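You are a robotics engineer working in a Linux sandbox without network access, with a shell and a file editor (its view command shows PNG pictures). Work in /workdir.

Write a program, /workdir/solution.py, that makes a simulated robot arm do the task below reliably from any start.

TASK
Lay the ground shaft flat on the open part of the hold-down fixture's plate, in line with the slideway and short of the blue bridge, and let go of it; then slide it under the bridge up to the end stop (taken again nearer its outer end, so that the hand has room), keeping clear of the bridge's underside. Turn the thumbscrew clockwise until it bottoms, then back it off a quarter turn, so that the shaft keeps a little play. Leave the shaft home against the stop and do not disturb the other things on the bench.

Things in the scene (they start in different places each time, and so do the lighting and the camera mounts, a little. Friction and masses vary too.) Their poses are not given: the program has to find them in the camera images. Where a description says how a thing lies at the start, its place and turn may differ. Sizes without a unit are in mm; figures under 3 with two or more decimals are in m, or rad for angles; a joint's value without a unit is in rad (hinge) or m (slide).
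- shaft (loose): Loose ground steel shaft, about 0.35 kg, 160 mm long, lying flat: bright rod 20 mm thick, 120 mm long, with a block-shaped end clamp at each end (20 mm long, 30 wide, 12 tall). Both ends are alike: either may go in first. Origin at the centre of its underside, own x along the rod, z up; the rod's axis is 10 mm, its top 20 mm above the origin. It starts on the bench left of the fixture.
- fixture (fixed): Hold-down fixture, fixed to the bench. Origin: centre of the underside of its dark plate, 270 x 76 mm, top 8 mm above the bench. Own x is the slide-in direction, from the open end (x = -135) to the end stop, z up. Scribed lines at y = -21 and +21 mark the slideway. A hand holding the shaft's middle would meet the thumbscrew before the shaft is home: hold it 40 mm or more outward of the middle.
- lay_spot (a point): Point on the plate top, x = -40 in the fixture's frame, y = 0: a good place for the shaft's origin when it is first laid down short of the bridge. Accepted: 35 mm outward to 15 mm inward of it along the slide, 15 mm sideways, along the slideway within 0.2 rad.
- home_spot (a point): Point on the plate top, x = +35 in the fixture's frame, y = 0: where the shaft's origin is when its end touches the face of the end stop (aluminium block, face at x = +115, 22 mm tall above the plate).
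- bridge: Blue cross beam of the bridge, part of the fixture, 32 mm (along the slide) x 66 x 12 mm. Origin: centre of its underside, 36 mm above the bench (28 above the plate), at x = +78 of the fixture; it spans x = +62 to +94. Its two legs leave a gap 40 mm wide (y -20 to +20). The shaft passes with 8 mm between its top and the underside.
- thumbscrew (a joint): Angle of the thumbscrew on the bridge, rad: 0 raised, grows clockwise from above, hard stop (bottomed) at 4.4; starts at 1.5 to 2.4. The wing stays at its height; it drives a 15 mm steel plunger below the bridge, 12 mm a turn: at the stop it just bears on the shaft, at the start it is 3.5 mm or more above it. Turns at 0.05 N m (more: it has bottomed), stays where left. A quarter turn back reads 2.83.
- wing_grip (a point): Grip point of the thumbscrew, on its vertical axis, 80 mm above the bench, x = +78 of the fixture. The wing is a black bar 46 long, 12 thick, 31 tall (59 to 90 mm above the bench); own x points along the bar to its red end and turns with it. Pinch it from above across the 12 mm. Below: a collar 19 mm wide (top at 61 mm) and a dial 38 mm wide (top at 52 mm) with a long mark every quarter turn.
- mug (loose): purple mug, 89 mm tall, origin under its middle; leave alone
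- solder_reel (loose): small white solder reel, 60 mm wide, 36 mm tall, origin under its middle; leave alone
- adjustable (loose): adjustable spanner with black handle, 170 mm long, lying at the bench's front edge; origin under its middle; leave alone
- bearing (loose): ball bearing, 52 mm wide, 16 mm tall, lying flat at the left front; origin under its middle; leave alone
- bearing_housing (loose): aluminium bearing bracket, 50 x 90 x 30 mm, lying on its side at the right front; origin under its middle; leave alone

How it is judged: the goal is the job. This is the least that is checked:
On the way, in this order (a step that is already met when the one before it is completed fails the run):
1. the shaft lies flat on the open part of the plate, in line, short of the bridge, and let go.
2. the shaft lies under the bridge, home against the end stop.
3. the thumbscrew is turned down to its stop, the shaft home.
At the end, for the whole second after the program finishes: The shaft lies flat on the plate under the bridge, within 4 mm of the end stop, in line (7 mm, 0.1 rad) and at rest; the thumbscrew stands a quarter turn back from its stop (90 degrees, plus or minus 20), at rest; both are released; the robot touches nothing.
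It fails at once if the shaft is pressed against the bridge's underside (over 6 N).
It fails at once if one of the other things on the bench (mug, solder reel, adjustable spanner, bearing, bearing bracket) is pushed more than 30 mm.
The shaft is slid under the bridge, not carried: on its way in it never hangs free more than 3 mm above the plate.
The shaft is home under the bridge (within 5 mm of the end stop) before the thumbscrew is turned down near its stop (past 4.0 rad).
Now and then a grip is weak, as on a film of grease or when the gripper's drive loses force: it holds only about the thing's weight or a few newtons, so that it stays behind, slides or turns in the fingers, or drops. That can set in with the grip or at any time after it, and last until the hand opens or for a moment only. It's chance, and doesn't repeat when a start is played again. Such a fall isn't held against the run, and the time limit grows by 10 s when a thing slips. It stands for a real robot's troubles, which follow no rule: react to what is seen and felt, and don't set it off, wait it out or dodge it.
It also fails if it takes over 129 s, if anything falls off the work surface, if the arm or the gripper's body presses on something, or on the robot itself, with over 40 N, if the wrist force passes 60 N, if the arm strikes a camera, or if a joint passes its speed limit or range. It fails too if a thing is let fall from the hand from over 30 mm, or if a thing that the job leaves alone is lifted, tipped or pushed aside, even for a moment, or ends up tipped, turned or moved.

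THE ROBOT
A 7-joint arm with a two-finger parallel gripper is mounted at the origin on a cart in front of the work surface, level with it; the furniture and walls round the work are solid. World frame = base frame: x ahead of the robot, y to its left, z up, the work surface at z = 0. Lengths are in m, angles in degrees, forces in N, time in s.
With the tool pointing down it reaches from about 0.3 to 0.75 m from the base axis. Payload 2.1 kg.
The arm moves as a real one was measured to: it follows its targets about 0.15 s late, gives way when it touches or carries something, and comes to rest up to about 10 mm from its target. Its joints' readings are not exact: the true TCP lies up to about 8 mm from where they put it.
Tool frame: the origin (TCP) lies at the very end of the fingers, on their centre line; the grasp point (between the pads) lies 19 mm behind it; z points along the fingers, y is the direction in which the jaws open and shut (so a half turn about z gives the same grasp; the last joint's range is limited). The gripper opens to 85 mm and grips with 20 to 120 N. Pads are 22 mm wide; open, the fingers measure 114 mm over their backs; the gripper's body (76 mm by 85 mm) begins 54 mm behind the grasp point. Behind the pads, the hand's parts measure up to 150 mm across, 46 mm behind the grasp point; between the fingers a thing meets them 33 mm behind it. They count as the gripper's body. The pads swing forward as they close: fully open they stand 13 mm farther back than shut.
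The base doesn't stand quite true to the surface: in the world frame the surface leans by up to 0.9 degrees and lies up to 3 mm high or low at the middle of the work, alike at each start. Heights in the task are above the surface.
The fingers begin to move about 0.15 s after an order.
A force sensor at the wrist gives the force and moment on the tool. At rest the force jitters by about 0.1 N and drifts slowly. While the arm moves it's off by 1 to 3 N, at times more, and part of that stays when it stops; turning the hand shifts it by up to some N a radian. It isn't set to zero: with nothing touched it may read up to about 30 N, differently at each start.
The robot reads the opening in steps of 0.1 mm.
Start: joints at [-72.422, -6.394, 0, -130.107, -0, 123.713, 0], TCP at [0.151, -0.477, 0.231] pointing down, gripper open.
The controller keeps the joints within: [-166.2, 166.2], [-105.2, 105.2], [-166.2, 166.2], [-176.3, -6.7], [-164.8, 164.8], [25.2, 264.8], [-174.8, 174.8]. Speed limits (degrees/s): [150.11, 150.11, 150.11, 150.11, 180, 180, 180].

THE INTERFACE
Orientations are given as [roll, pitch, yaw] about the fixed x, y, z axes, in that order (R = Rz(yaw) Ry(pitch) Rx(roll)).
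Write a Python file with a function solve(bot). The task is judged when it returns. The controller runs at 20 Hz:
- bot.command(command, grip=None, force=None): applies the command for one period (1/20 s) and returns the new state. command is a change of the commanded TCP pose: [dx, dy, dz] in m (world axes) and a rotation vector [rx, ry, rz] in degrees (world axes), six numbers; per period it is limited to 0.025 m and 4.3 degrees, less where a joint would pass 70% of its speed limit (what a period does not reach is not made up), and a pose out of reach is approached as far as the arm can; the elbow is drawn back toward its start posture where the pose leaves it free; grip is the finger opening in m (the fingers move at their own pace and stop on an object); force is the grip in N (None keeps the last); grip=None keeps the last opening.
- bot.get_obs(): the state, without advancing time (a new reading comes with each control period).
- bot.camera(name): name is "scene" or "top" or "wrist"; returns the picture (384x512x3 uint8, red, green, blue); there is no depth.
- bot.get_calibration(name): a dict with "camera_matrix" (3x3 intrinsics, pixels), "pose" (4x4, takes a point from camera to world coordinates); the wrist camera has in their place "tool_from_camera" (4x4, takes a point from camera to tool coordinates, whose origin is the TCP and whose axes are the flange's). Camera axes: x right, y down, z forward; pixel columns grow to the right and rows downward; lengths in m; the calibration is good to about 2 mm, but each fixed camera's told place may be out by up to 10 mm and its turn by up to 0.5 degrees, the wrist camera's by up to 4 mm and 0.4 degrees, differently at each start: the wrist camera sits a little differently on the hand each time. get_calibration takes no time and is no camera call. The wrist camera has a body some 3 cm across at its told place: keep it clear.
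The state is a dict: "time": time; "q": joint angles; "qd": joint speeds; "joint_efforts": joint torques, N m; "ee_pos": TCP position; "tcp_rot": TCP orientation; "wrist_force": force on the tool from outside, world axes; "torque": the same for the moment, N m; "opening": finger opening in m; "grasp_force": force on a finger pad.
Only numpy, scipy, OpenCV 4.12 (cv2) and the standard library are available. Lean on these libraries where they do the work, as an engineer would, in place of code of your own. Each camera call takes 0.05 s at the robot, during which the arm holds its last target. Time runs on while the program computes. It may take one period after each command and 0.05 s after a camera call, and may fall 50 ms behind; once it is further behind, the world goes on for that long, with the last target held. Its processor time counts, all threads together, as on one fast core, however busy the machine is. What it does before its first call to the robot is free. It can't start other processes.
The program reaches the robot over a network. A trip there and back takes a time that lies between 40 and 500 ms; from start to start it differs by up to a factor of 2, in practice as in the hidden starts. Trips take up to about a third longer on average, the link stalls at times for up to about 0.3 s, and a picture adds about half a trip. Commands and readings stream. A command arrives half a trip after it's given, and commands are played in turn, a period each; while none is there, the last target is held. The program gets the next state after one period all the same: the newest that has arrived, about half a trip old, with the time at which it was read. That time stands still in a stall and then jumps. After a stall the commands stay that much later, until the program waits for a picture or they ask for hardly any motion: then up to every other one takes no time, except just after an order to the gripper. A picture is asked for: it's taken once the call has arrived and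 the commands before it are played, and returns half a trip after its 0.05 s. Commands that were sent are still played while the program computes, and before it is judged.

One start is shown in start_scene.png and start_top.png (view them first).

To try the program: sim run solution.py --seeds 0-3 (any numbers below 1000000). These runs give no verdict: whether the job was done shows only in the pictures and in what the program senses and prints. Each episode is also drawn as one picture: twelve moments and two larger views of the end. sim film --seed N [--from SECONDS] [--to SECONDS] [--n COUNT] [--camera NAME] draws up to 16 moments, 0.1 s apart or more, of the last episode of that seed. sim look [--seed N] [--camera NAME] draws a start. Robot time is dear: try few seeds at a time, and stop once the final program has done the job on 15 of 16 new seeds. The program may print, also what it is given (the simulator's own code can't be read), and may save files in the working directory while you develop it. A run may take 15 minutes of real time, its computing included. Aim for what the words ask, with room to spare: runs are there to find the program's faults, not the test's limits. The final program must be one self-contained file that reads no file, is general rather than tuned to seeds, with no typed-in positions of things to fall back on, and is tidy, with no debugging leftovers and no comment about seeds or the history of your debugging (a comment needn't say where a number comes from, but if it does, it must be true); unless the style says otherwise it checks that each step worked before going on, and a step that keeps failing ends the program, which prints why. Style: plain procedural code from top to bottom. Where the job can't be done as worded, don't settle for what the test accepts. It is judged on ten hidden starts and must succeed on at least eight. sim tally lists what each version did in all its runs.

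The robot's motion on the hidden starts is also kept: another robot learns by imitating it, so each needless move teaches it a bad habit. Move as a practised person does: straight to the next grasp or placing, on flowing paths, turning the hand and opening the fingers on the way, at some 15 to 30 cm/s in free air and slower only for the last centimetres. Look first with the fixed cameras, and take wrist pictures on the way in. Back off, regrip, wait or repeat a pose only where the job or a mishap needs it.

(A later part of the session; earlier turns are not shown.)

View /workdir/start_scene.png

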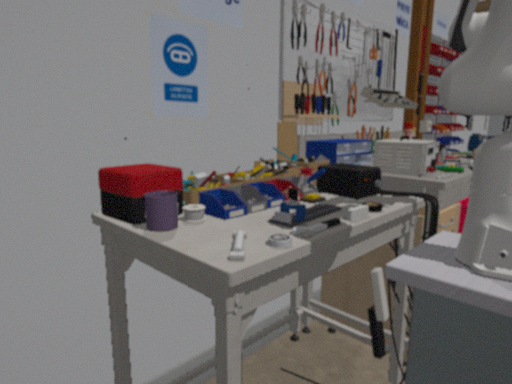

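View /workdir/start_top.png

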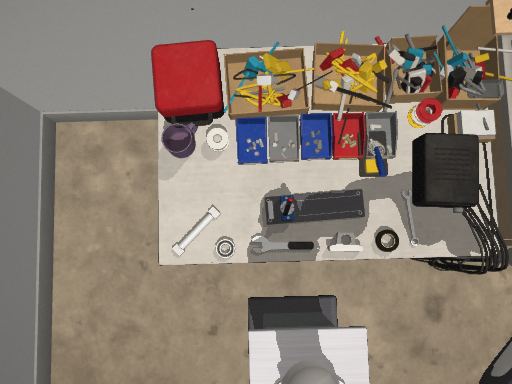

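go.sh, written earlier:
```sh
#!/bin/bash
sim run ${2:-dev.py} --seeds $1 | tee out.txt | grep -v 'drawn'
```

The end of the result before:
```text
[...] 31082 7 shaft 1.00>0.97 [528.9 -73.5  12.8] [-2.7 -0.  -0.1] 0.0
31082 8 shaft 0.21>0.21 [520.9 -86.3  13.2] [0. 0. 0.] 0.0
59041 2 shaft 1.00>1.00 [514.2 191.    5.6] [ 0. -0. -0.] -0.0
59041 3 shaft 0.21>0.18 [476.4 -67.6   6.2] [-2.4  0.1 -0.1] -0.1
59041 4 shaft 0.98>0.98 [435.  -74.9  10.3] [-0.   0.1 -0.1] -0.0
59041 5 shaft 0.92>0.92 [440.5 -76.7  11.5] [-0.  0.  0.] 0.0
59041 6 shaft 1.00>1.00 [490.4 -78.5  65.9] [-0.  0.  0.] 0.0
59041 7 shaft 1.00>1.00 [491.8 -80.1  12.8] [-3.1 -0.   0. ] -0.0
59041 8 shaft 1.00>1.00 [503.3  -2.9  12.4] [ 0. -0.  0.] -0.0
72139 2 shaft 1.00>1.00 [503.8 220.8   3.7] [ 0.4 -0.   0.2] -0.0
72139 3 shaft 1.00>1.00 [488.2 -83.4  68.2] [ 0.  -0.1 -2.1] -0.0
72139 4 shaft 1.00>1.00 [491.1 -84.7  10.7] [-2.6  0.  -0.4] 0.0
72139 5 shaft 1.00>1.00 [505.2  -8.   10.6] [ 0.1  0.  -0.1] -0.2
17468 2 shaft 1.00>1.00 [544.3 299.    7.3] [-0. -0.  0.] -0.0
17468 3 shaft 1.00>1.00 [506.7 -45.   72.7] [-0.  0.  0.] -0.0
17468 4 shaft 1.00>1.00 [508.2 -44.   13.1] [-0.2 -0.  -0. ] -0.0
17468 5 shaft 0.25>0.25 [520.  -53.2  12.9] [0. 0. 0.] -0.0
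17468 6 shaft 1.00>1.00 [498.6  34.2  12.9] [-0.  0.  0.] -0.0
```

```bash
cd /workdir && cat solution.py
```

```bash
cd /workdir && cat wrap.py go.sh; sim tally
```

```text
"""Lay the shaft on the fixture, slide it home under the bridge and set the thumbscrew.

The top camera finds the things roughly; wrist pictures taken on the way in place them exactly.
Hand poses are rows of six: x, y, z in m, then tilt about world x, tilt about world y and yaw in degrees.
"""
from functools import partial
from itertools import product
from types import SimpleNamespace

import cv2
import numpy as np
from scipy.ndimage import maximum_filter1d
from scipy.optimize import least_squares
from scipy.spatial.transform import Rotation

cv2.setNumThreads(1)

MM = 0.001
PERIOD = 0.05
TRIES = 4

# The job; places are in the fixture's frame.
PLATE_TOP = 8 * MM
LAY_X, HOME_X, WING_X = -42 * MM, 35 * MM, 78 * MM
ROD, WING = 20 * MM, 12 * MM
SHAFT_WEIGHT = 3.4
ROLLS = (0, 90, -90, 146, -146)     # turns about its rod at which a fallen shaft can come to rest
STOP_ANGLE = np.degrees(4.4)
SET_ANGLE = STOP_ANGLE - 90

# The hand.
WIDE_OPEN, AJAR = 85 * MM, 46 * MM
SHAFT_GRIP, WING_GRIP = 40, 60
TIP_HEIGHT = 3 * MM         # fingertips above the shaft's underside when it is held
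SLIDE_HOLD = -44 * MM       # where the shaft is held for the slide, from its middle
WING_HOLD = 69 * MM         # fingertips above the bench on the wing, clear of the collar
TRAVEL_HEIGHT = 118 * MM    # clears the mug and the wing, with the shaft in the hand too
FAST, LIFT, NEAR, SLOW = 0.28, 0.22, 0.18, 0.03     # m/s
TURN_RATE = 75.0            # degrees/s at the fast pace
WRIST_RANGE = 171.0

# The arm: offset, length and twist (quarter turns) of each link, and flange to TCP.
LINKS = [(0, 0.333, 0), (0, 0, -1), (0, 0.316, 1), (0.0825, 0, 1), (-0.0825, 0.384, -1), (0, 0, 1), (0.088, 0.107, 1)]
HAND_LENGTH = 0.1734
# How it follows, in SI units: springs at the joints and at the flange pull it against joint friction.
JOINT_SPRINGS = np.diag([40, 30, 50, 25, 35, 25, 10])
FLANGE_SPRINGS = np.diag([750, 750, 750, 15, 15, 15])
FRICTION = np.array([0.9, 1.4, 0.7, 0.7, 0.88, 0.85, 0.37])
TORQUE_BIAS = np.array([0, -0.8, 0.28, 0.48, 0, 0.19, 0])
ELBOW_PULL = 0.04           # share of joint 3's angle that the controller draws back each period
TO_DEGREES = np.array([1, 1, 1, *np.degrees([1, 1, 1])])


class Failure(Exception):
    """The job cannot go on."""


# ---------------------------------------------------------------- geometry

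def frame(position, yaw=0.0):
    """4x4 pose of a thing that lies level, turned by yaw degrees."""
    c, s = np.cos(np.radians(yaw)), np.sin(np.radians(yaw))
    x, y, z = position
    return np.array([[c, -s, 0, x], [s, c, 0, y], [0, 0, 1, z], [0, 0, 0, 1]])


def apply(pose, points):
    return np.asarray(points) @ pose[:3, :3].T + pose[:3, 3]


def relative(base, pose):
    return np.linalg.inv(base) @ pose


def heading(pose):
    return np.degrees(np.arctan2(pose[1, 0], pose[0, 0]))


def wrap(angle, period=360.0):
    return (angle + period / 2) % period - period / 2


def nudge(pose, change):
    """The pose shifted (mm) and turned (degrees) in its own frame."""
    step = frame(change[:3] * MM)
    step[:3, :3] = Rotation.from_rotvec(change[3:], degrees=True).as_matrix()
    return pose @ step


def difference(goal, pose):
    """Shift (m) and rotation vector (degrees), in world axes, that take pose to goal."""
    turn = Rotation.from_matrix(goal[:3, :3] @ pose[:3, :3].T)
    return np.r_[goal[:3, 3] - pose[:3, 3], turn.as_rotvec(degrees=True)]


def displace(pose, change):
    """The pose after a change as difference() gives it."""
    moved = frame(pose[:3, 3] + change[:3])
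    moved[:3, :3] = Rotation.from_rotvec(change[3:], degrees=True).as_matrix() @ pose[:3, :3]
    return moved


def hand_matrix(hand):
    return displace(frame(hand[:3], hand[5]) @ np.diag([1, -1, -1, 1]), np.r_[0, 0, 0, hand[3:5], 0])


def hand_at(thing, point, yaw):
    """Upright hand pose with the TCP at a point given in the frame of a thing."""
    return np.r_[apply(thing, point), 0, 0, yaw]


def raised(hand, height):
    return hand + [0, 0, height, 0, 0, 0]


def at_height(hand, z):
    return raised(hand, z - hand[2])


def turned(hand, angle):
    return hand + [0, 0, 0, 0, 0, angle]


def tool_pose(obs):
    pose = frame(obs["ee_pos"])
    pose[:3, :3] = Rotation.from_euler("xyz", obs["tcp_rot"], degrees=True).as_matrix()
    return pose


def kinematics(q):
    """For joint angles q: TCP pose, its Jacobian, and the TCP's give per N m at each joint (m and degrees)."""
    pose, axes, origins = np.eye(4), [], []
    for (offset, length, twist), angle in zip(LINKS, q):
        c, s = 1 - abs(twist), twist
        pose = pose @ [[1, 0, 0, offset], [0, c, -s, 0], [0, s, c, 0], [0, 0, 0, 1]] @ frame((0, 0, length), angle)
        axes.append(pose[:3, 2])
        origins.append(pose[:3, 3])
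    tcp = pose @ frame((0, 0, HAND_LENGTH))
    at_flange, at_tcp = (np.hstack([np.cross(axes, point[:3, 3] - origins), axes]).T for point in (pose, tcp))
    stiffness = JOINT_SPRINGS + at_flange.T @ FLANGE_SPRINGS @ at_flange
    return tcp, at_tcp, TO_DEGREES[:, None] * at_tcp @ np.linalg.inv(stiffness)


# ---------------------------------------------------------------- pictures

def make_view(image, matrix, pose, tool=None, opening=None):
    """A picture with its camera. Brightness is logarithmic, so that shadows keep their contrast."""
    rgb = image.astype(np.float32)
    red, green, blue = cv2.split(rgb)
    light = np.log((red + green + blue) / 3 + 12)
    most, least = cv2.max(red, cv2.max(green, blue)), cv2.min(red, cv2.min(green, blue))
    return SimpleNamespace(rgb=rgb, light=light, light_colour=cv2.merge([light, (most - least) / (most + 12)]),
                           matrix=matrix, pose=pose, tool=tool, opening=opening)


def project(view, points):
    rays = (points - view.pose[:3, 3]) @ view.pose[:3, :3] @ view.matrix.T
    return rays[..., :2] / rays[..., 2:]


def sample(layer, pixels):
    flat = pixels.reshape(len(pixels), -1, 2).astype(np.float32)
    values = cv2.remap(layer, flat, None, cv2.INTER_LINEAR, borderMode=cv2.BORDER_REPLICATE)
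    return values.reshape(pixels.shape[:-1] + layer.shape[2:])


def in_sight(view, points):
    """Which world points lie in the picture and not behind the fingers or the shaft they hold."""
    pixels = project(view, points)
    seen = np.all((pixels > 4) & (pixels < np.array(view.light.shape[::-1]) - 5), axis=-1)
    if view.tool is not None:
        to_tool = np.linalg.inv(view.tool)
        eye, local = apply(to_tool, view.pose[:3, 3]), apply(to_tool, points)
        at_tips = eye + (local - eye) * (-eye[2] / (local[:, 2:] - eye[2]))
        seen &= (at_tips[:, 0] < -12 * MM) | (np.abs(at_tips[:, 1]) < view.opening / 2 + 2 * MM)
        if view.opening < ROD + 3 * MM:
            on_shaft = np.hypot(local[:, 1], local[:, 2] + 7 * MM) < 25 * MM
            half_width = np.where(np.abs(at_tips[:, 0] + 70 * MM) < 14 * MM, 17 * MM, 12 * MM)
            seen &= on_shaft | (np.abs(at_tips[:, 1]) > half_width) | (at_tips[:, 0] < -84 * MM)
    return seen


def scan(view, rate, centre, radius, length, step, yaws):
    """Poses where a flat pattern may lie within radius of centre, best first; rate() scores a plan view."""
    half = int((radius + length / 2) / step) + 4
    size = (2 * half + 1,) * 2
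    grid = np.array([[step, 0, -step * half], [0, step, -step * half], [0, 0, 0], [0, 0, 1]])
    camera = view.matrix @ np.linalg.inv(view.pose)[:3]
    matches = []
    for yaw in yaws:
        to_world = frame(centre, yaw) @ grid
        plan = cv2.warpPerspective(view.light_colour, camera @ to_world, size, borderMode=cv2.BORDER_REPLICATE,
                                   flags=cv2.INTER_LINEAR | cv2.WARP_INVERSE_MAP)
        scores = rate(*cv2.split(plan), step)
        allowed = cv2.circle(np.zeros(size, np.uint8), (half, half), int(radius / step), 1, -1)
        for _ in range(3):
            _, score, _, peak = cv2.minMaxLoc(scores, allowed)
            cv2.circle(allowed, peak, int(12 * MM / step), 0, -1)
            matches.append((frame((to_world @ [*peak, 1])[:3], yaw), score))
    poses = []
    for pose, _ in sorted(matches, key=lambda match: -match[1]):
        if len(poses) < 6 and all(np.linalg.norm(pose[:3, 3] - other[:3, 3]) > 10 * MM for other in poses):
            poses.append(pose)
    return poses


def best(matches):
    return max(matches, key=lambda match: match[1])


def patches(layer, step, size, *places):
    """For each place (mm from the pattern's origin), the mean of layer over a patch of size mm there."""
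    mean = cv2.blur(layer, tuple(int(s * MM / step) | 1 for s in size))
    shifts = (np.float32([[1, 0, -x * MM / step], [0, 1, -y * MM / step]]) for x, y in places)
    return [cv2.warpAffine(mean, shift, mean.shape[::-1]) for shift in shifts]


def rate_shaft(light, colour, step):
    """High where the rod's two sides and both end clamps show as edges round a bright, grey middle."""
    def edge(dx, dy):
        slope = np.abs(cv2.Sobel(light, -1, dx, dy, scale=1 / 8))
        return np.maximum(slope, cv2.Sobel(light, -1, 2 * dx, 2 * dy, scale=1 / 8))

    along, across = edge(0, 1), edge(1, 0)
    total = along + across + 0.02
    along, across = along / total, across / total
    sides = patches(along, step, (110, 2), (0, 10), (0, -10))
    cheeks = patches(along, step, (16, 2), (70, 15), (70, -15), (-70, 15), (-70, -15))
    ends = patches(across, step, (2, 26), (80, 0), (-80, 0))
    clamps = np.minimum(cheeks[0] + cheeks[1] + 2 * ends[0], cheeks[2] + cheeks[3] + 2 * ends[1]) / 4
    rod, = patches(light, step, (150, 6), (0, 0))
    dull = np.maximum(np.maximum(*patches(light, step, (110, 6), (0, 20), (0, -20))) - rod - 0.1, 0)
    tint, = patches(np.maximum(colour - 0.3, 0), step, (150, 16), (0, 0))
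    clutter, = patches(across, step, (100, 24), (0, 0))
    return (np.minimum(*sides) + sum(sides) / 2) / 4 + clamps / 2 - dull - 3 * tint - clutter / 2


def rate_plate(light, colour, step):
    """High where a dark, grey plate has brighter bench all round it."""
    inner = patches(light, step, (260, 12), (0, 30), (0, -30)) + patches(light, step, (12, 70), (127, 0), (-127, 0))
    outer = patches(light, step, (260, 12), (0, 46), (0, -46)) + patches(light, step, (12, 70), (143, 0), (-143, 0))
    rises = [np.minimum(o - i, 0.6) for o, i in zip(outer, inner)]
    tint, = patches(np.maximum(colour - 0.25, 0), step, (270, 70), (0, 0))
    return sum(rises) / 8 + np.minimum.reduce(rises) / 2 - 2 * tint


# Kinds of edge: two brightness profiles each, either of which may show; inside to outside, one tap a pixel.
DARK_INSIDE = np.array([-0.5, -0.5, 0, 0.5, 0.5] * 2)
BRIGHT_INSIDE = -DARK_INSIDE
BRIGHT_LINE = np.array([-0.5, 0.25, 0.5, 0.25, -0.5] * 2)
STEEL_RIM = np.array([0, 0.3, -1, 0.5, 0.2] + [0.3, 0.6, 0, -0.6, -0.3])


def pieces(start, end, outward, kind, count):
    """Cut a straight edge (mm) into rows of: middle, half length, outward direction, kind."""
    start, end = np.array(start) * MM, np.array(end) * MM
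    half = (end - start) / (2 * count)
    return [np.r_[start + (2 * i + 1) * half, half, np.array(outward) * MM, kind] for i in range(count)]


# An outline is a few groups of pieces, as seen from eye, a point (mm) in the thing's own frame.

def limb(eye, centres, radius, side):
    """Outermost edge, on one side, of some cylinders along x: a point on it and its outward direction."""
    rays = eye[1:] - centres
    angles = np.arctan2(rays[:, 1], rays[:, 0]) - side * np.arccos(radius / np.linalg.norm(rays, axis=1))
    outermost = np.argmax(side * angles)
    outward = np.array([0, np.cos(angles[outermost]), np.sin(angles[outermost])])
    return [0, *centres[outermost]] + radius * outward, outward


def shaft_outline(kind, ends, roll, eye):
    """The rod's sides, and the sides and ends of the clamps in ends (-1 the outer, 1 the inner).

    The clamps are turned by roll degrees about the rod, whose axis stays 10 mm above the origin.
    """
    inset = 0.1 if kind is STEEL_RIM else 0.25
    corners = np.array([[-13.5, 0.5], [13.5, 0.5], [13.5, -8.5], [-13.5, -8.5]]) @ frame((0, 0, 0), -roll)[:2, :2] + (0, 10)
    x = np.array([1, 0, 0])
    groups = []
    for side in (1, -1):
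        point, outward = limb(eye, np.array([[0, 10]]), 10 - inset, side)
        groups.append(pieces(point - 55 * x, point + (55 if 1 in ends else 10) * x, outward, kind, 10))
        point, outward = limb(eye, corners, 1.5 - inset, side)
        groups.append([row for end in ends for row in pieces(point + 62 * end * x, point + 78 * end * x, outward, kind, 3)])
    for end in ends:
        beyond = end * eye[0] - 80
        rows = []
        for first, second in zip(corners, np.roll(corners, -1, axis=0)):
            width = np.linalg.norm(second - first)
            upward = (second - first)[0] / width
            # The end's lower edge shows from beyond it; its upper edge counts unless the two run together.
            if (upward < -0.5 and beyond > 10) or (upward > 0.5 and not 10 < beyond < 25):
                first, second = ([end * (80 - inset), y, z + np.sign(upward) / 2] for y, z in (first, second))
                rows += pieces(first, second, end * x, kind, int(width / 4))
        groups.append(rows)
    return groups


def fixture_outline(eye):
    """Scribed lines and the plate's sides; the plate's ends, the end stop and the dial."""
    lengthwise, crosswise = [], []
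    for side in (1, -1):
        lengthwise += pieces((-115, side * 21, 8), (45, side * 21, 8), (0, side, 0), BRIGHT_LINE, 16)
        z = 0 if side * eye[1] > 38 else 8
        lengthwise += pieces((-130, side * 38, z), (130, side * 38, z), (0, side, 0), DARK_INSIDE, 13)
        z = 0 if side * eye[0] > 135 else 8
        crosswise += pieces((side * 135, -34, z), (side * 135, 34, z), (side, 0, 0), DARK_INSIDE, 8)
        z = 8 if eye[0] < 115 else 30
        crosswise += pieces((115, side * 17, z), (115, side * 24, z), (-1, 0, 0), BRIGHT_INSIDE, 2)
    for angle in np.radians(np.arange(11, 360, 22.5)):
        radial, tangent = np.array([np.cos(angle), np.sin(angle), 0]), np.array([-np.sin(angle), np.cos(angle), 0])
        rim = [78, 0, 51] + 19 * radial
        crosswise += pieces(rim - 2 * tangent, rim + 2 * tangent, radial, BRIGHT_INSIDE, 1)
    return lengthwise, crosswise


def wing_outline(eye):
    """The long sides of the black bar; the origin is on its axis at bench level."""
    sides = []
    for side in (1, -1):
        z = 60 if side * eye[1] > 6 else 88
        sides.append(pieces((-18, side * 6, z), (14, side * 6, z), (0, side, 0), DARK_INSIDE, 8))
    return sides


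def finger_outline(opening, eye):
    """Edges of the wide open finger pads and of their grey backing, in the tool frame."""
    tips, flanks = [], []
    for side in (1, -1):
        face, backing, back = side * (opening / MM / 2 + np.array([-0.3, 2, 7]))
        tips += pieces((-11, backing, -15), (-11, back - side, -15), (0, 0, 1), DARK_INSIDE, 3)
        tips += pieces((-8, face, -15), (8, face, -15), (0, -side, 0), DARK_INSIDE, 3)
< truncated lines 334-565 >
...e = scan(view, rate_plate, (0.52, 0, PLATE_TOP), 0.25, 0.3, 5 * MM, np.arange(0, 180, 3))[0]
    fixture, quality = best(fit(view, fixture_outline, plate @ frame((0, 0, -PLATE_TOP), turn),
                                (10, 10, 0.5, 0.1, 0.1, 3), 5) for turn in (0, 180))
    if quality < 0.5:
        raise Failure("the top camera does not show the fixture")
    left = fixture[:3, 3] + (0, 0.3, ROD / 2)
    shaft = scan(view, rate_shaft, left, 0.22, 0.16, 2.5 * MM, np.arange(0, 180, 3))[0] @ frame((0, 0, -ROD / 2))
    return fixture, shaft, rough_wing_angle(view, fixture)


def see_loose_shaft(view, centre, radius, yaws, step, fallen):
    """The shaft within radius of centre as (pose, roll), or None. A fallen one may have rolled, or lean."""
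    rods = scan(view, rate_shaft, centre + (0, 0, ROD / 2), radius, 0.16, step, yaws)
    matches = []
    for lean, rod in product((0.3, 5) if fallen else (0.3,), rods):
        ray = view.pose[:3, 3] - rod[:3, 3]
        for roll, height in product(ROLLS if fallen else (0,), (0, 8 * MM)):
            guess = frame(ray * height / ray[2] - (0, 0, ROD / 2)) @ rod
            shaft, quality = fit(view, partial(shaft_outline, STEEL_RIM, (1, -1), roll), guess,
                                 (3, 3, 8, 0.1, lean, 2), 15)
            matches.append(((shaft, roll), quality - 0.03 * (roll != 0) - 0.01 * lean))
        if best(matches)[1] > 0.92 - 0.01 * lean:
            break
    found, quality = best(matches)
    return found if quality > 0.7 else None


def see_fixture(view, guess, shift):
    """The fixture's pose, from a guess that should be within about shift mm."""
    matches = []
    for x, y in product((0, 18 * MM, -18 * MM), repeat=2):
        matches.append(fit(view, fixture_outline, guess @ frame((x, y, 0)),
                           (shift, shift, shift / 2, 0.3, 0.3, shift / 4), 3 * shift))
        if matches[0][1] > 0.65:
            break
    fixture, quality = best(matches)
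    if quality < 0.4:
        raise Failure("the wrist camera does not show the fixture where it should be")
    return fixture


def see_shaft_on_plate(view, fixture, places):
    """Pose of the shaft in the fixture's frame, sought round some places on the slideway, or None."""
    def match(guess):
        return fit(view, partial(shaft_outline, BRIGHT_INSIDE, (-1,), 0), guess, (10, 5, 0.5, 0.1, 0.2, 3), 27)

    shaft, quality = match(best(match(fixture @ frame((x, 0, PLATE_TOP))) for x in places)[0])
    return relative(fixture, shaft) if quality > 0.6 else None


def see_wing(view, fixture):
    """The thumbscrew's angle."""
    rough = rough_wing_angle(view, fixture)
    wing, quality = fit(view, wing_outline, wing_frame(fixture, rough), (0.1, 1.5, 0.1, 0.1, 0.1, 6), 6)
    if quality < 0.3:
        raise Failure("the wrist camera does not show the thumbscrew")
    return rough - heading(relative(wing_frame(fixture, rough), wing))


def across(guess, roll, fixture):
    """Hand pose at travel height with the jaws across the shaft.

    A flat shaft is taken the way round that needs least turning; a rolled one so that it is righted
    by leaning the hand away from the robot, which keeps the wrist from straightening.
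    """
    if roll:
        middle = np.degrees(np.arctan2(guess[1, 3], guess[0, 3]))
        yaw = middle + wrap(heading(guess) + 180 * (roll > 0) - middle)
    else:
        middle = heading(fixture) - 45
        yaw = middle + wrap(heading(guess) - middle, 180)
    return within_wrist_range(at_height(hand_at(guess, (0, 0, 0), yaw), TRAVEL_HEIGHT))


def find_shaft(arm, fixture, guess, fallen):
    """Come over the shaft and see exactly how it lies: its pose, with x along the hand's, and its roll."""
    roll = 0
    for _ in range(TRIES):
        above = across(guess, roll, fixture)
        if arm.hand[2] < TRAVEL_HEIGHT - 10 * MM:
            rise_to(arm, above, WIDE_OPEN)
        else:
            outward = arm.hand + [max(0.4 * (above[0] - arm.hand[0]), 0), 0, 0, 0, 0, 0]
            glide(arm, [(outward, FAST / 3, 0), (above, FAST, 0, WIDE_OPEN)])
        view, centre, found = look(arm), guess[:3, 3], None
        if not fallen:
            found = see_loose_shaft(view, centre, 40 * MM, above[5] + np.arange(-8, 9, 2), 1 * MM, fallen)
        found = found or see_loose_shaft(view, centre, 0.12, above[5] + np.arange(-90, 90, 3), 1.5 * MM, fallen)
        if found and found[1] <= 0 and np.linalg.norm(found[0][:2, 3] - above[:2]) < 45 * MM:
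            return found
        if not found:
            glide(arm, [(raised(above, 0.15), FAST, 0)])
            found = see_loose_shaft(look(arm), centre, 0.22, np.arange(0, 180, 3), 2 * MM, fallen)
        if not found:
            break
        guess, roll = found
    raise Failure("the shaft cannot be found")


# ---------------------------------------------------------------- laying the shaft on the plate

def dropped(obs):
    return obs["opening"] < ROD - 7 * MM


def on_rod(shaft, yaw, lean=0.0):
    """Hand pose that holds the middle of the rod, leaning by some degrees about it."""
    tilt = lean * shaft[:3, 0]
    tips = Rotation.from_rotvec(tilt, degrees=True).apply((0, 0, TIP_HEIGHT - ROD / 2))
    return np.r_[apply(shaft, (0, 0, ROD / 2)) + tips, tilt[:2], yaw]


def pick_up(arm, shaft, roll):
    """Grip the rod's middle; True if it is between the fingers."""
    hand = on_rod(shaft, arm.hand[5] + wrap(heading(shaft) - arm.hand[5]), -12 if roll else 0)
    return descend(arm, within_wrist_range(hand), AJAR) and pinch(arm, ROD, SHAFT_GRIP)


def carry(arm, fixture):
    """Lift the shaft and bring it over the open part of the plate; False if it is lost on the way."""
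    arm.load = SHAFT_WEIGHT
    over = hand_at(fixture, (LAY_X - 3 * MM, 0, TRAVEL_HEIGHT), heading(fixture))
    legs = [(at_height(arm.hand, over[2]), LIFT, 0), (over, FAST, 0.65), (raised(over, -45 * MM), NEAR, 0.8)]
    return glide(arm, legs, dropped)


def lower(arm, view, fixture):
    """Lower the shaft onto the slideway until the plate bears it; False if it is lost."""
    in_hand = view.tool @ np.diag([1, -1, -1, 1]) @ frame((0, 0, -TIP_HEIGHT))
    held, quality = fit(view, partial(shaft_outline, BRIGHT_INSIDE, (-1,), 0), in_hand, (10, 1, 2, 0.1, 2, 0.5), 30)
    offset = relative(in_hand, held)[0, 3] if quality > 0.5 else 0.0
    laden = arm.obs["wrist_force"][2]

    def settled(obs):
        return obs["wrist_force"][2] > laden + 0.7 * SHAFT_WEIGHT or dropped(obs)

    if descend(arm, on_rod(fixture @ frame((LAY_X - offset, 0, PLATE_TOP)), heading(fixture)), alarm=dropped):
        arm.load = 0.0
        if not hold(arm, 1.3, lambda obs: obs["ee_pos"][2] < arm.hand[2] + 6 * MM and settled(obs)):
            if glide(arm, [(raised(arm.hand, -15 * MM), 0.008, 0)], settled):
                raise Failure("the shaft does not meet the plate")
    return not dropped(arm.obs)


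def roll_over(arm, fixture):
    """Set a rolled shaft down on the plate with the hand leaning, so that it settles one face nearer flat."""
    descend(arm, on_rod(fixture @ frame((LAY_X, 8 * MM, PLATE_TOP + 12 * MM)), heading(fixture), 42), alarm=dropped)
    let_go(arm, 36 * MM)
    back = -60 * MM * hand_matrix(arm.hand)[:3, 2]
    glide(arm, [(arm.hand + [*back, 0, 0, 0], NEAR, 0)])


def step_back_and_check(arm, fixture):
    """Let go and move toward the outer end; gives the fixture and, if it lies right, the shaft in its frame."""
    let_go(arm)
    glide(arm, [(hand_at(fixture, (LAY_X + SLIDE_HOLD, 0, PLATE_TOP + 15 * MM), heading(fixture)), NEAR, 0)])
    view = look(arm)
    fixture = see_fixture(view, fixture, 4)
    shaft = see_shaft_on_plate(view, fixture, [LAY_X])
    right = (shaft is not None and -65 * MM < shaft[0, 3] < -28 * MM and abs(shaft[1, 3]) < 10 * MM
             and abs(heading(shaft)) < 7)
    return fixture, shaft if right else None


def lay_shaft(arm, fixture, guess):
    """Lay the shaft on the slideway and let go; gives the fixture's pose and the shaft's in its frame."""
    shaft, roll = find_shaft(arm, fixture, guess, fallen=False)
    top_camera_error = shaft[:3, 3] - guess[:3, 3]
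    if np.linalg.norm(top_camera_error) < 50 * MM:
        fixture = frame(top_camera_error) @ fixture
    for tries_left in reversed(range(TRIES + 2)):
        guess = None
        if pick_up(arm, shaft, roll) and carry(arm, fixture):
            view = look(arm)
            fixture = see_fixture(view, fixture, 12)
            if roll:
                roll_over(arm, fixture)
                guess = fixture @ frame((LAY_X, 0, PLATE_TOP))
            elif lower(arm, view, fixture):
                fixture, laid = step_back_and_check(arm, fixture)
                if laid is not None:
                    return fixture, laid
                guess = fixture @ frame((LAY_X, 0, PLATE_TOP))
        if guess is None:
            guess = frame((*arm.obs["ee_pos"][:2], fixture[2, 3]), arm.obs["tcp_rot"][2])
            arm.load = 0.0
            if arm.hand[2] < 50 * MM:
                let_go(arm)
        if tries_left:
            print("the shaft does not lie flat on the slideway yet; taking it again")
            shaft, roll = find_shaft(arm, fixture, guess, fallen=True)
    raise Failure("the shaft could not be laid on the plate")


# ---------------------------------------------------------------- sliding it home

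def push_in(arm, fixture, shaft):
    """Take the shaft near its outer end and slide it to the stop; True if the hand is held up there."""
    def on_slideway(x, press):
        return hand_at(fixture, (x, 0, PLATE_TOP + TIP_HEIGHT - press), heading(fixture))

    def hand_x(obs):
        return relative(fixture, tool_pose(obs))[0, 3]

    if not (descend(arm, on_slideway(shaft[0, 3] + SLIDE_HOLD, 0), AJAR) and pinch(arm, ROD, SHAFT_GRIP)):
        return False
    free, home = arm.obs["wrist_force"], hand_x(arm.obs) + HOME_X - shaft[0, 3]

    def trouble(obs):
        return np.linalg.norm(obs["wrist_force"] - free) > 12 or dropped(obs)

    def arrived(obs):
        return hand_x(obs) > home - 6 * MM and np.abs(kinematics(obs["q"])[1][:3] @ np.radians(obs["qd"])).max() < 2 * MM

    legs = [(on_slideway(home + 8 * MM, 1 * MM), 0.06, 0)]
    if hand_x(arm.obs) < home - 20 * MM:
        legs = [(on_slideway(home - 6 * MM, 1 * MM), 0.06, 0), (legs[0][0], SLOW, 0.7)]
    if glide(arm, legs, trouble):
        hold(arm, 1.5, arrived)
    else:
        back = on_slideway(min(hand_x(arm.obs), home) + 4 * MM, 0)
        glide(arm, [(back, NEAR, 0)])
    return abs(hand_x(arm.obs) - home) < 3.5 * MM


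def is_home(shaft):
    return shaft is not None and shaft[0, 3] > HOME_X - 3 * MM and abs(shaft[1, 3]) < 6 * MM and abs(heading(shaft)) < 5


def slide_home(arm, fixture, shaft, angle):
    """Slide the shaft to the stop and go on over the thumbscrew; gives the fixture and the view from there."""
    places = np.arange(-55, 46, 20) * MM
    for _ in range(TRIES):
        seen = is_home(shaft)
        felt = seen or push_in(arm, fixture, shaft)
        let_go(arm)
        if felt:
            over = raised(wing_grasp(arm, fixture, angle, STOP_ANGLE + 6)[0], TRAVEL_HEIGHT - WING_HOLD)
            rise_to(arm, turned(over, max(heading(fixture) - 100 - over[5], 0)))
            view = look(arm)
            fixture = see_fixture(view, fixture, 4)
            if seen or is_home(see_shaft_on_plate(view, fixture, [HOME_X])):
                return fixture, view
        print("the shaft is not seen to be home; looking at the slideway")
        rise_to(arm, hand_at(fixture, (-50 * MM, 0, max(arm.hand[2], 60 * MM)), heading(fixture)))
        view = look(arm)
        fixture = see_fixture(view, fixture, 4)
        shaft = see_shaft_on_plate(view, fixture, places)
        if shaft is None:
            raise Failure("the shaft is no longer on the slideway")
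    raise Failure("the shaft could not be slid home")


# ---------------------------------------------------------------- the thumbscrew

def wing_grasp(arm, fixture, angle, goal):
    """Hand pose for the wing at angle, the way round that joint 7 can turn to goal; and its yaw at angle 0."""
    def on_wing(zero, turn):
        return hand_at(fixture, (WING_X, 0, WING_HOLD), zero - turn)

    def effort(zero):
        start, end = on_wing(zero, angle), on_wing(zero, goal)
        return 100 * abs(wrist_excess(start)) + 500 * abs(wrist_excess(end)) + abs(start[5] - arm.hand[5])

    zero = min(heading(fixture), heading(fixture) + 180, key=effort)
    return within_wrist_range(on_wing(zero, angle)), zero


def wing_slips(obs):
    return abs(obs["opening"] - WING) > 4 * MM


def screw_down(arm, zero):
    """Turn the gripped wing clockwise; True once it is felt to bottom."""
    def hand(angle):
        return turned(arm.hand, zero - angle - arm.hand[5])

    def left(obs):
        return wrap(obs["tcp_rot"][2] - (zero - STOP_ANGLE))

    running = [arm.obs["torque"][2]]

    def trouble(obs):
        if left(obs) > 4:
            running.append(obs["torque"][2])
        return wing_slips(obs) or obs["torque"][2] - running[0] > 1.2

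    def hard(obs):
        return trouble(obs) or obs["torque"][2] - np.median(running[-5:]) > 0.3

    nearly = max(STOP_ANGLE - 6, zero - arm.hand[5])
    if glide(arm, [(hand(nearly), FAST, 0), (hand(STOP_ANGLE + 3), FAST / 4, 0.8)], trouble):
        if not hold(arm, 1.3, hard):
            glide(arm, [(hand(STOP_ANGLE + 10), FAST / 15, 0)], hard)
    return abs(left(arm.obs)) < 8 and arm.obs["torque"][2] - np.median(running[-5:]) > 0.3


def set_thumbscrew(arm, fixture, view):
    """Bottom the thumbscrew and back it off a quarter turn; the hand ends above it."""
    bottomed, angle = False, see_wing(view, fixture)
    for _ in range(TRIES):
        hand, zero = wing_grasp(arm, fixture, angle, SET_ANGLE if bottomed else STOP_ANGLE + 6)
        if descend(arm, hand, AJAR) and pinch(arm, WING, WING_GRIP):
            bottomed = bottomed or screw_down(arm, zero)
            if bottomed and glide(arm, [(turned(hand, zero - SET_ANGLE - hand[5]), FAST, 0)], wing_slips):
                hold(arm, 0.2)
        let_go(arm, 56 * MM)
        glide(arm, [(at_height(arm.hand, hand[2] + TRAVEL_HEIGHT - WING_HOLD), FAST, 0)])
        view = look(arm)
        fixture = see_fixture(view, fixture, 4)
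        angle = see_wing(view, fixture)
        if bottomed and abs(angle - SET_ANGLE) < 8:
            return angle
        print("the thumbscrew is not set; taking it again")
    raise Failure("the thumbscrew could not be set")


def solve(bot):
    arm = take_over(bot)
    try:
        fixture, shaft, angle = survey(bot)
        fixture, shaft = lay_shaft(arm, fixture, shaft)
        fixture, view = slide_home(arm, fixture, shaft, angle)
        angle = set_thumbscrew(arm, fixture, view)
        print(f"done: the shaft is home and the thumbscrew stands {STOP_ANGLE - angle:.0f} degrees back from its stop")
    except Failure as failure:
        print(f"stopped: {failure}")
```

```text

# ======== development logging
import pickle,os,time as _t
np.set_printoptions(precision=4,suppress=True,linewidth=200)
LOG=[];FITS=[];IMS=[];EV=[]
_step,_fit,_solve,_mv=step,fit,solve,make_view
def step(arm,hand,grip=None,force=None):
    _step(arm,hand,grip,force);LOG.append((arm.hand.copy(),arm.sent.copy(),arm.obs,arm.slack.copy(),arm.q.copy(),grip,arm.borne))
def make_view(image,*a):
    v=_mv(image,*a);v.idx=len(IMS);IMS.append((image,a,len(LOG)));return v
def fit(view,outline,guess,doubt,reach):
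    P,q=_fit(view,outline,guess,doubt,reach)
    name=getattr(outline,'func',outline).__name__
    FITS.append((view.idx,name,getattr(outline,'args',()),guess.copy(),doubt,reach,P.copy(),q))
    return P,q
_st=set_thumbscrew
TOUCH=False
def set_thumbscrew(arm,fixture,view):
    r=_st(arm,fixture,view)
    if TOUCH:
        rise_to(arm,hand_at(fixture,(-.09,0,.118),heading(fixture)));glide(arm,[(hand_at(fixture,(-.09,0,.025),heading(fixture)),NEAR,0)],0.0)
        v=look(arm);F,q=fit(v,fixture_outline,fixture,(4,4,3,.3,.3,1),12);f0=arm.obs['wrist_force'][2]
        glide(arm,[(hand_at(F,(-.09,0,.0),heading(F)),.006,0)],alarm=lambda o:o['wrist_force'][2]>f0+3);hold(arm,.5)
        print('touch: tip over plate mm',relative(F,tool_pose(arm.obs))[2,3]*1e3-8,q,arm.obs['wrist_force'][2]-f0)
    return r
def solve(bot):
    try: _solve(Faulty(bot,FAULT) if FAULT else bot)
    finally:
        tag='%d'%(abs(bot.get_calibration('top')['pose'][0,3])*1e7%1e5)
        print('tag',tag)
        pickle.dump((LOG,FITS,IMS),open('data/r%s.pkl'%tag,'wb'))

FAULT=None
class Faulty:
    """(n, delay): the n-th grip goes slack delay ticks after it has closed, until the hand is opened."""
    def __init__(s,bot,f): s.b=bot;s.f=f;s.n=0;s.closed=False;s.t=0;s.w=None
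    def __getattr__(s,k): return getattr(s.b,k)
    def command(s,c,grip=None,force=None):
        if grip is not None and (grip==0)!=s.closed:
            s.closed=grip==0;s.n+=s.closed;s.t=0
        s.t+=1
        if s.closed and s.n in s.f:
            d,kind=s.f[s.n]
            if s.t==d: print('fault',s.n,kind,len(LOG))
            if kind=='drop' and s.t>=d: grip=.024 if s.t<d+6 else 0.0
            if kind=='slide' and s.t>=d: grip=.0225
            if kind=='wing' and s.t>=d: grip=.034
        o=s.b.command(c,grip,force)
        if s.closed and s.n in s.f and s.f[s.n][1]=='slide' and s.t>=s.f[s.n][0]: o=dict(o,opening=.0195)
        return o

ROLLED=0
_fs=find_shaft
def find_shaft(arm,fixture,guess,fallen):
    """development: first put the shaft on its side (1) or upside down (2) on the plate"""
    global ROLLED
    sh,roll=_fs(arm,fixture,guess,fallen)
    if ROLLED and not fallen:
        F=frame(sh[:3,3]-guess[:3,3])@fixture
        for k in range(ROLLED):
            descend(arm,on_rod(sh,arm.hand[5]+wrap(heading(sh)-arm.hand[5]),-8-10*k),AJAR);pinch(arm,ROD,40);carry(arm,F);F=see_fixture(look(arm),F,12)
            descend(arm,on_rod(F@frame((LAY_X,.012,.026)),heading(F),58-18*k));let_go(arm,.036)
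            glide(arm,[(arm.hand+[*(-.06*hand_matrix(arm.hand)[:3,2]),0,0,0],NEAR,0)])
            rise_to(arm,hand_at(F,(LAY_X,0,.118),heading(F)),WIDE_OPEN)
            sh,roll=see_loose_shaft(look(arm),apply(F,(LAY_X,0,.008)),.12,heading(F)+np.arange(-30,31,3),.0015,True);print('dev: rolled to',roll,len(LOG))
        fixture[:]=F
        sh,roll=_fs(arm,F,sh,True);guess[:]=sh
    print('found',roll,sh[:3,3],len(LOG))
    return sh,roll
#!/bin/bash
sim run ${2:-dev.py} --seeds $1 | tee out.txt | grep -v 'drawn'
version 1, probe0.py: 1 runs, on seeds 1; peak wrist force 0 N, highest fall 0 mm, largest shift of a thing to be left alone 0 mm
version 2, probe1.py: 1 runs, on seeds 1; peak wrist force 1 N, highest fall 0 mm, largest shift of a thing to be left alone 0 mm
version 3, dev.py: 1 runs, on seeds 1; peak wrist force 34 N, highest fall 0 mm, largest shift of a thing to be left alone 0 mm
version 4, probe2.py: 1 runs, on seeds 2; peak wrist force 1 N, highest fall 0 mm, largest shift of a thing to be left alone 0 mm
version 5, dev.py: 2 runs, on seeds 1-2; peak wrist force 11 N, highest fall 0 mm, largest shift of a thing to be left alone 0 mm
version 6, dev.py: 3 runs, on seeds 3-5; peak wrist force 12 N, highest fall 0 mm, largest shift of a thing to be left alone 0 mm
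version 7, devA.py: 1 runs, on seeds 6; peak wrist force 11 N, highest fall 87 mm, largest shift of a thing to be left alone 3 mm
version 8, devB.py: 1 runs, on seeds 7; peak wrist force 21 N, highest fall 41 mm, largest shift of a thing to be left alone 1 mm
version 9, devA.py: 1 runs, on seeds 8; peak wrist force 12 N, highest fall 0 mm, largest shift of a thing to be left alone 0 mm
version 10, devB.py: 1 runs, on seeds 7; peak wrist force 12 N, highest fall 80 mm, largest shift of a thing to be left alone 0 mm
version 11, devA.py: 1 runs, on seeds 9; peak wrist force 20 N, highest fall 86 mm, largest shift of a thing to be left alone 0 mm
version 12, devB.py: 1 runs, on seeds 10; peak wrist force 12 N, highest fall 17 mm, largest shift of a thing to be left alone 33 mm
The program as it stands hasn't run.
```

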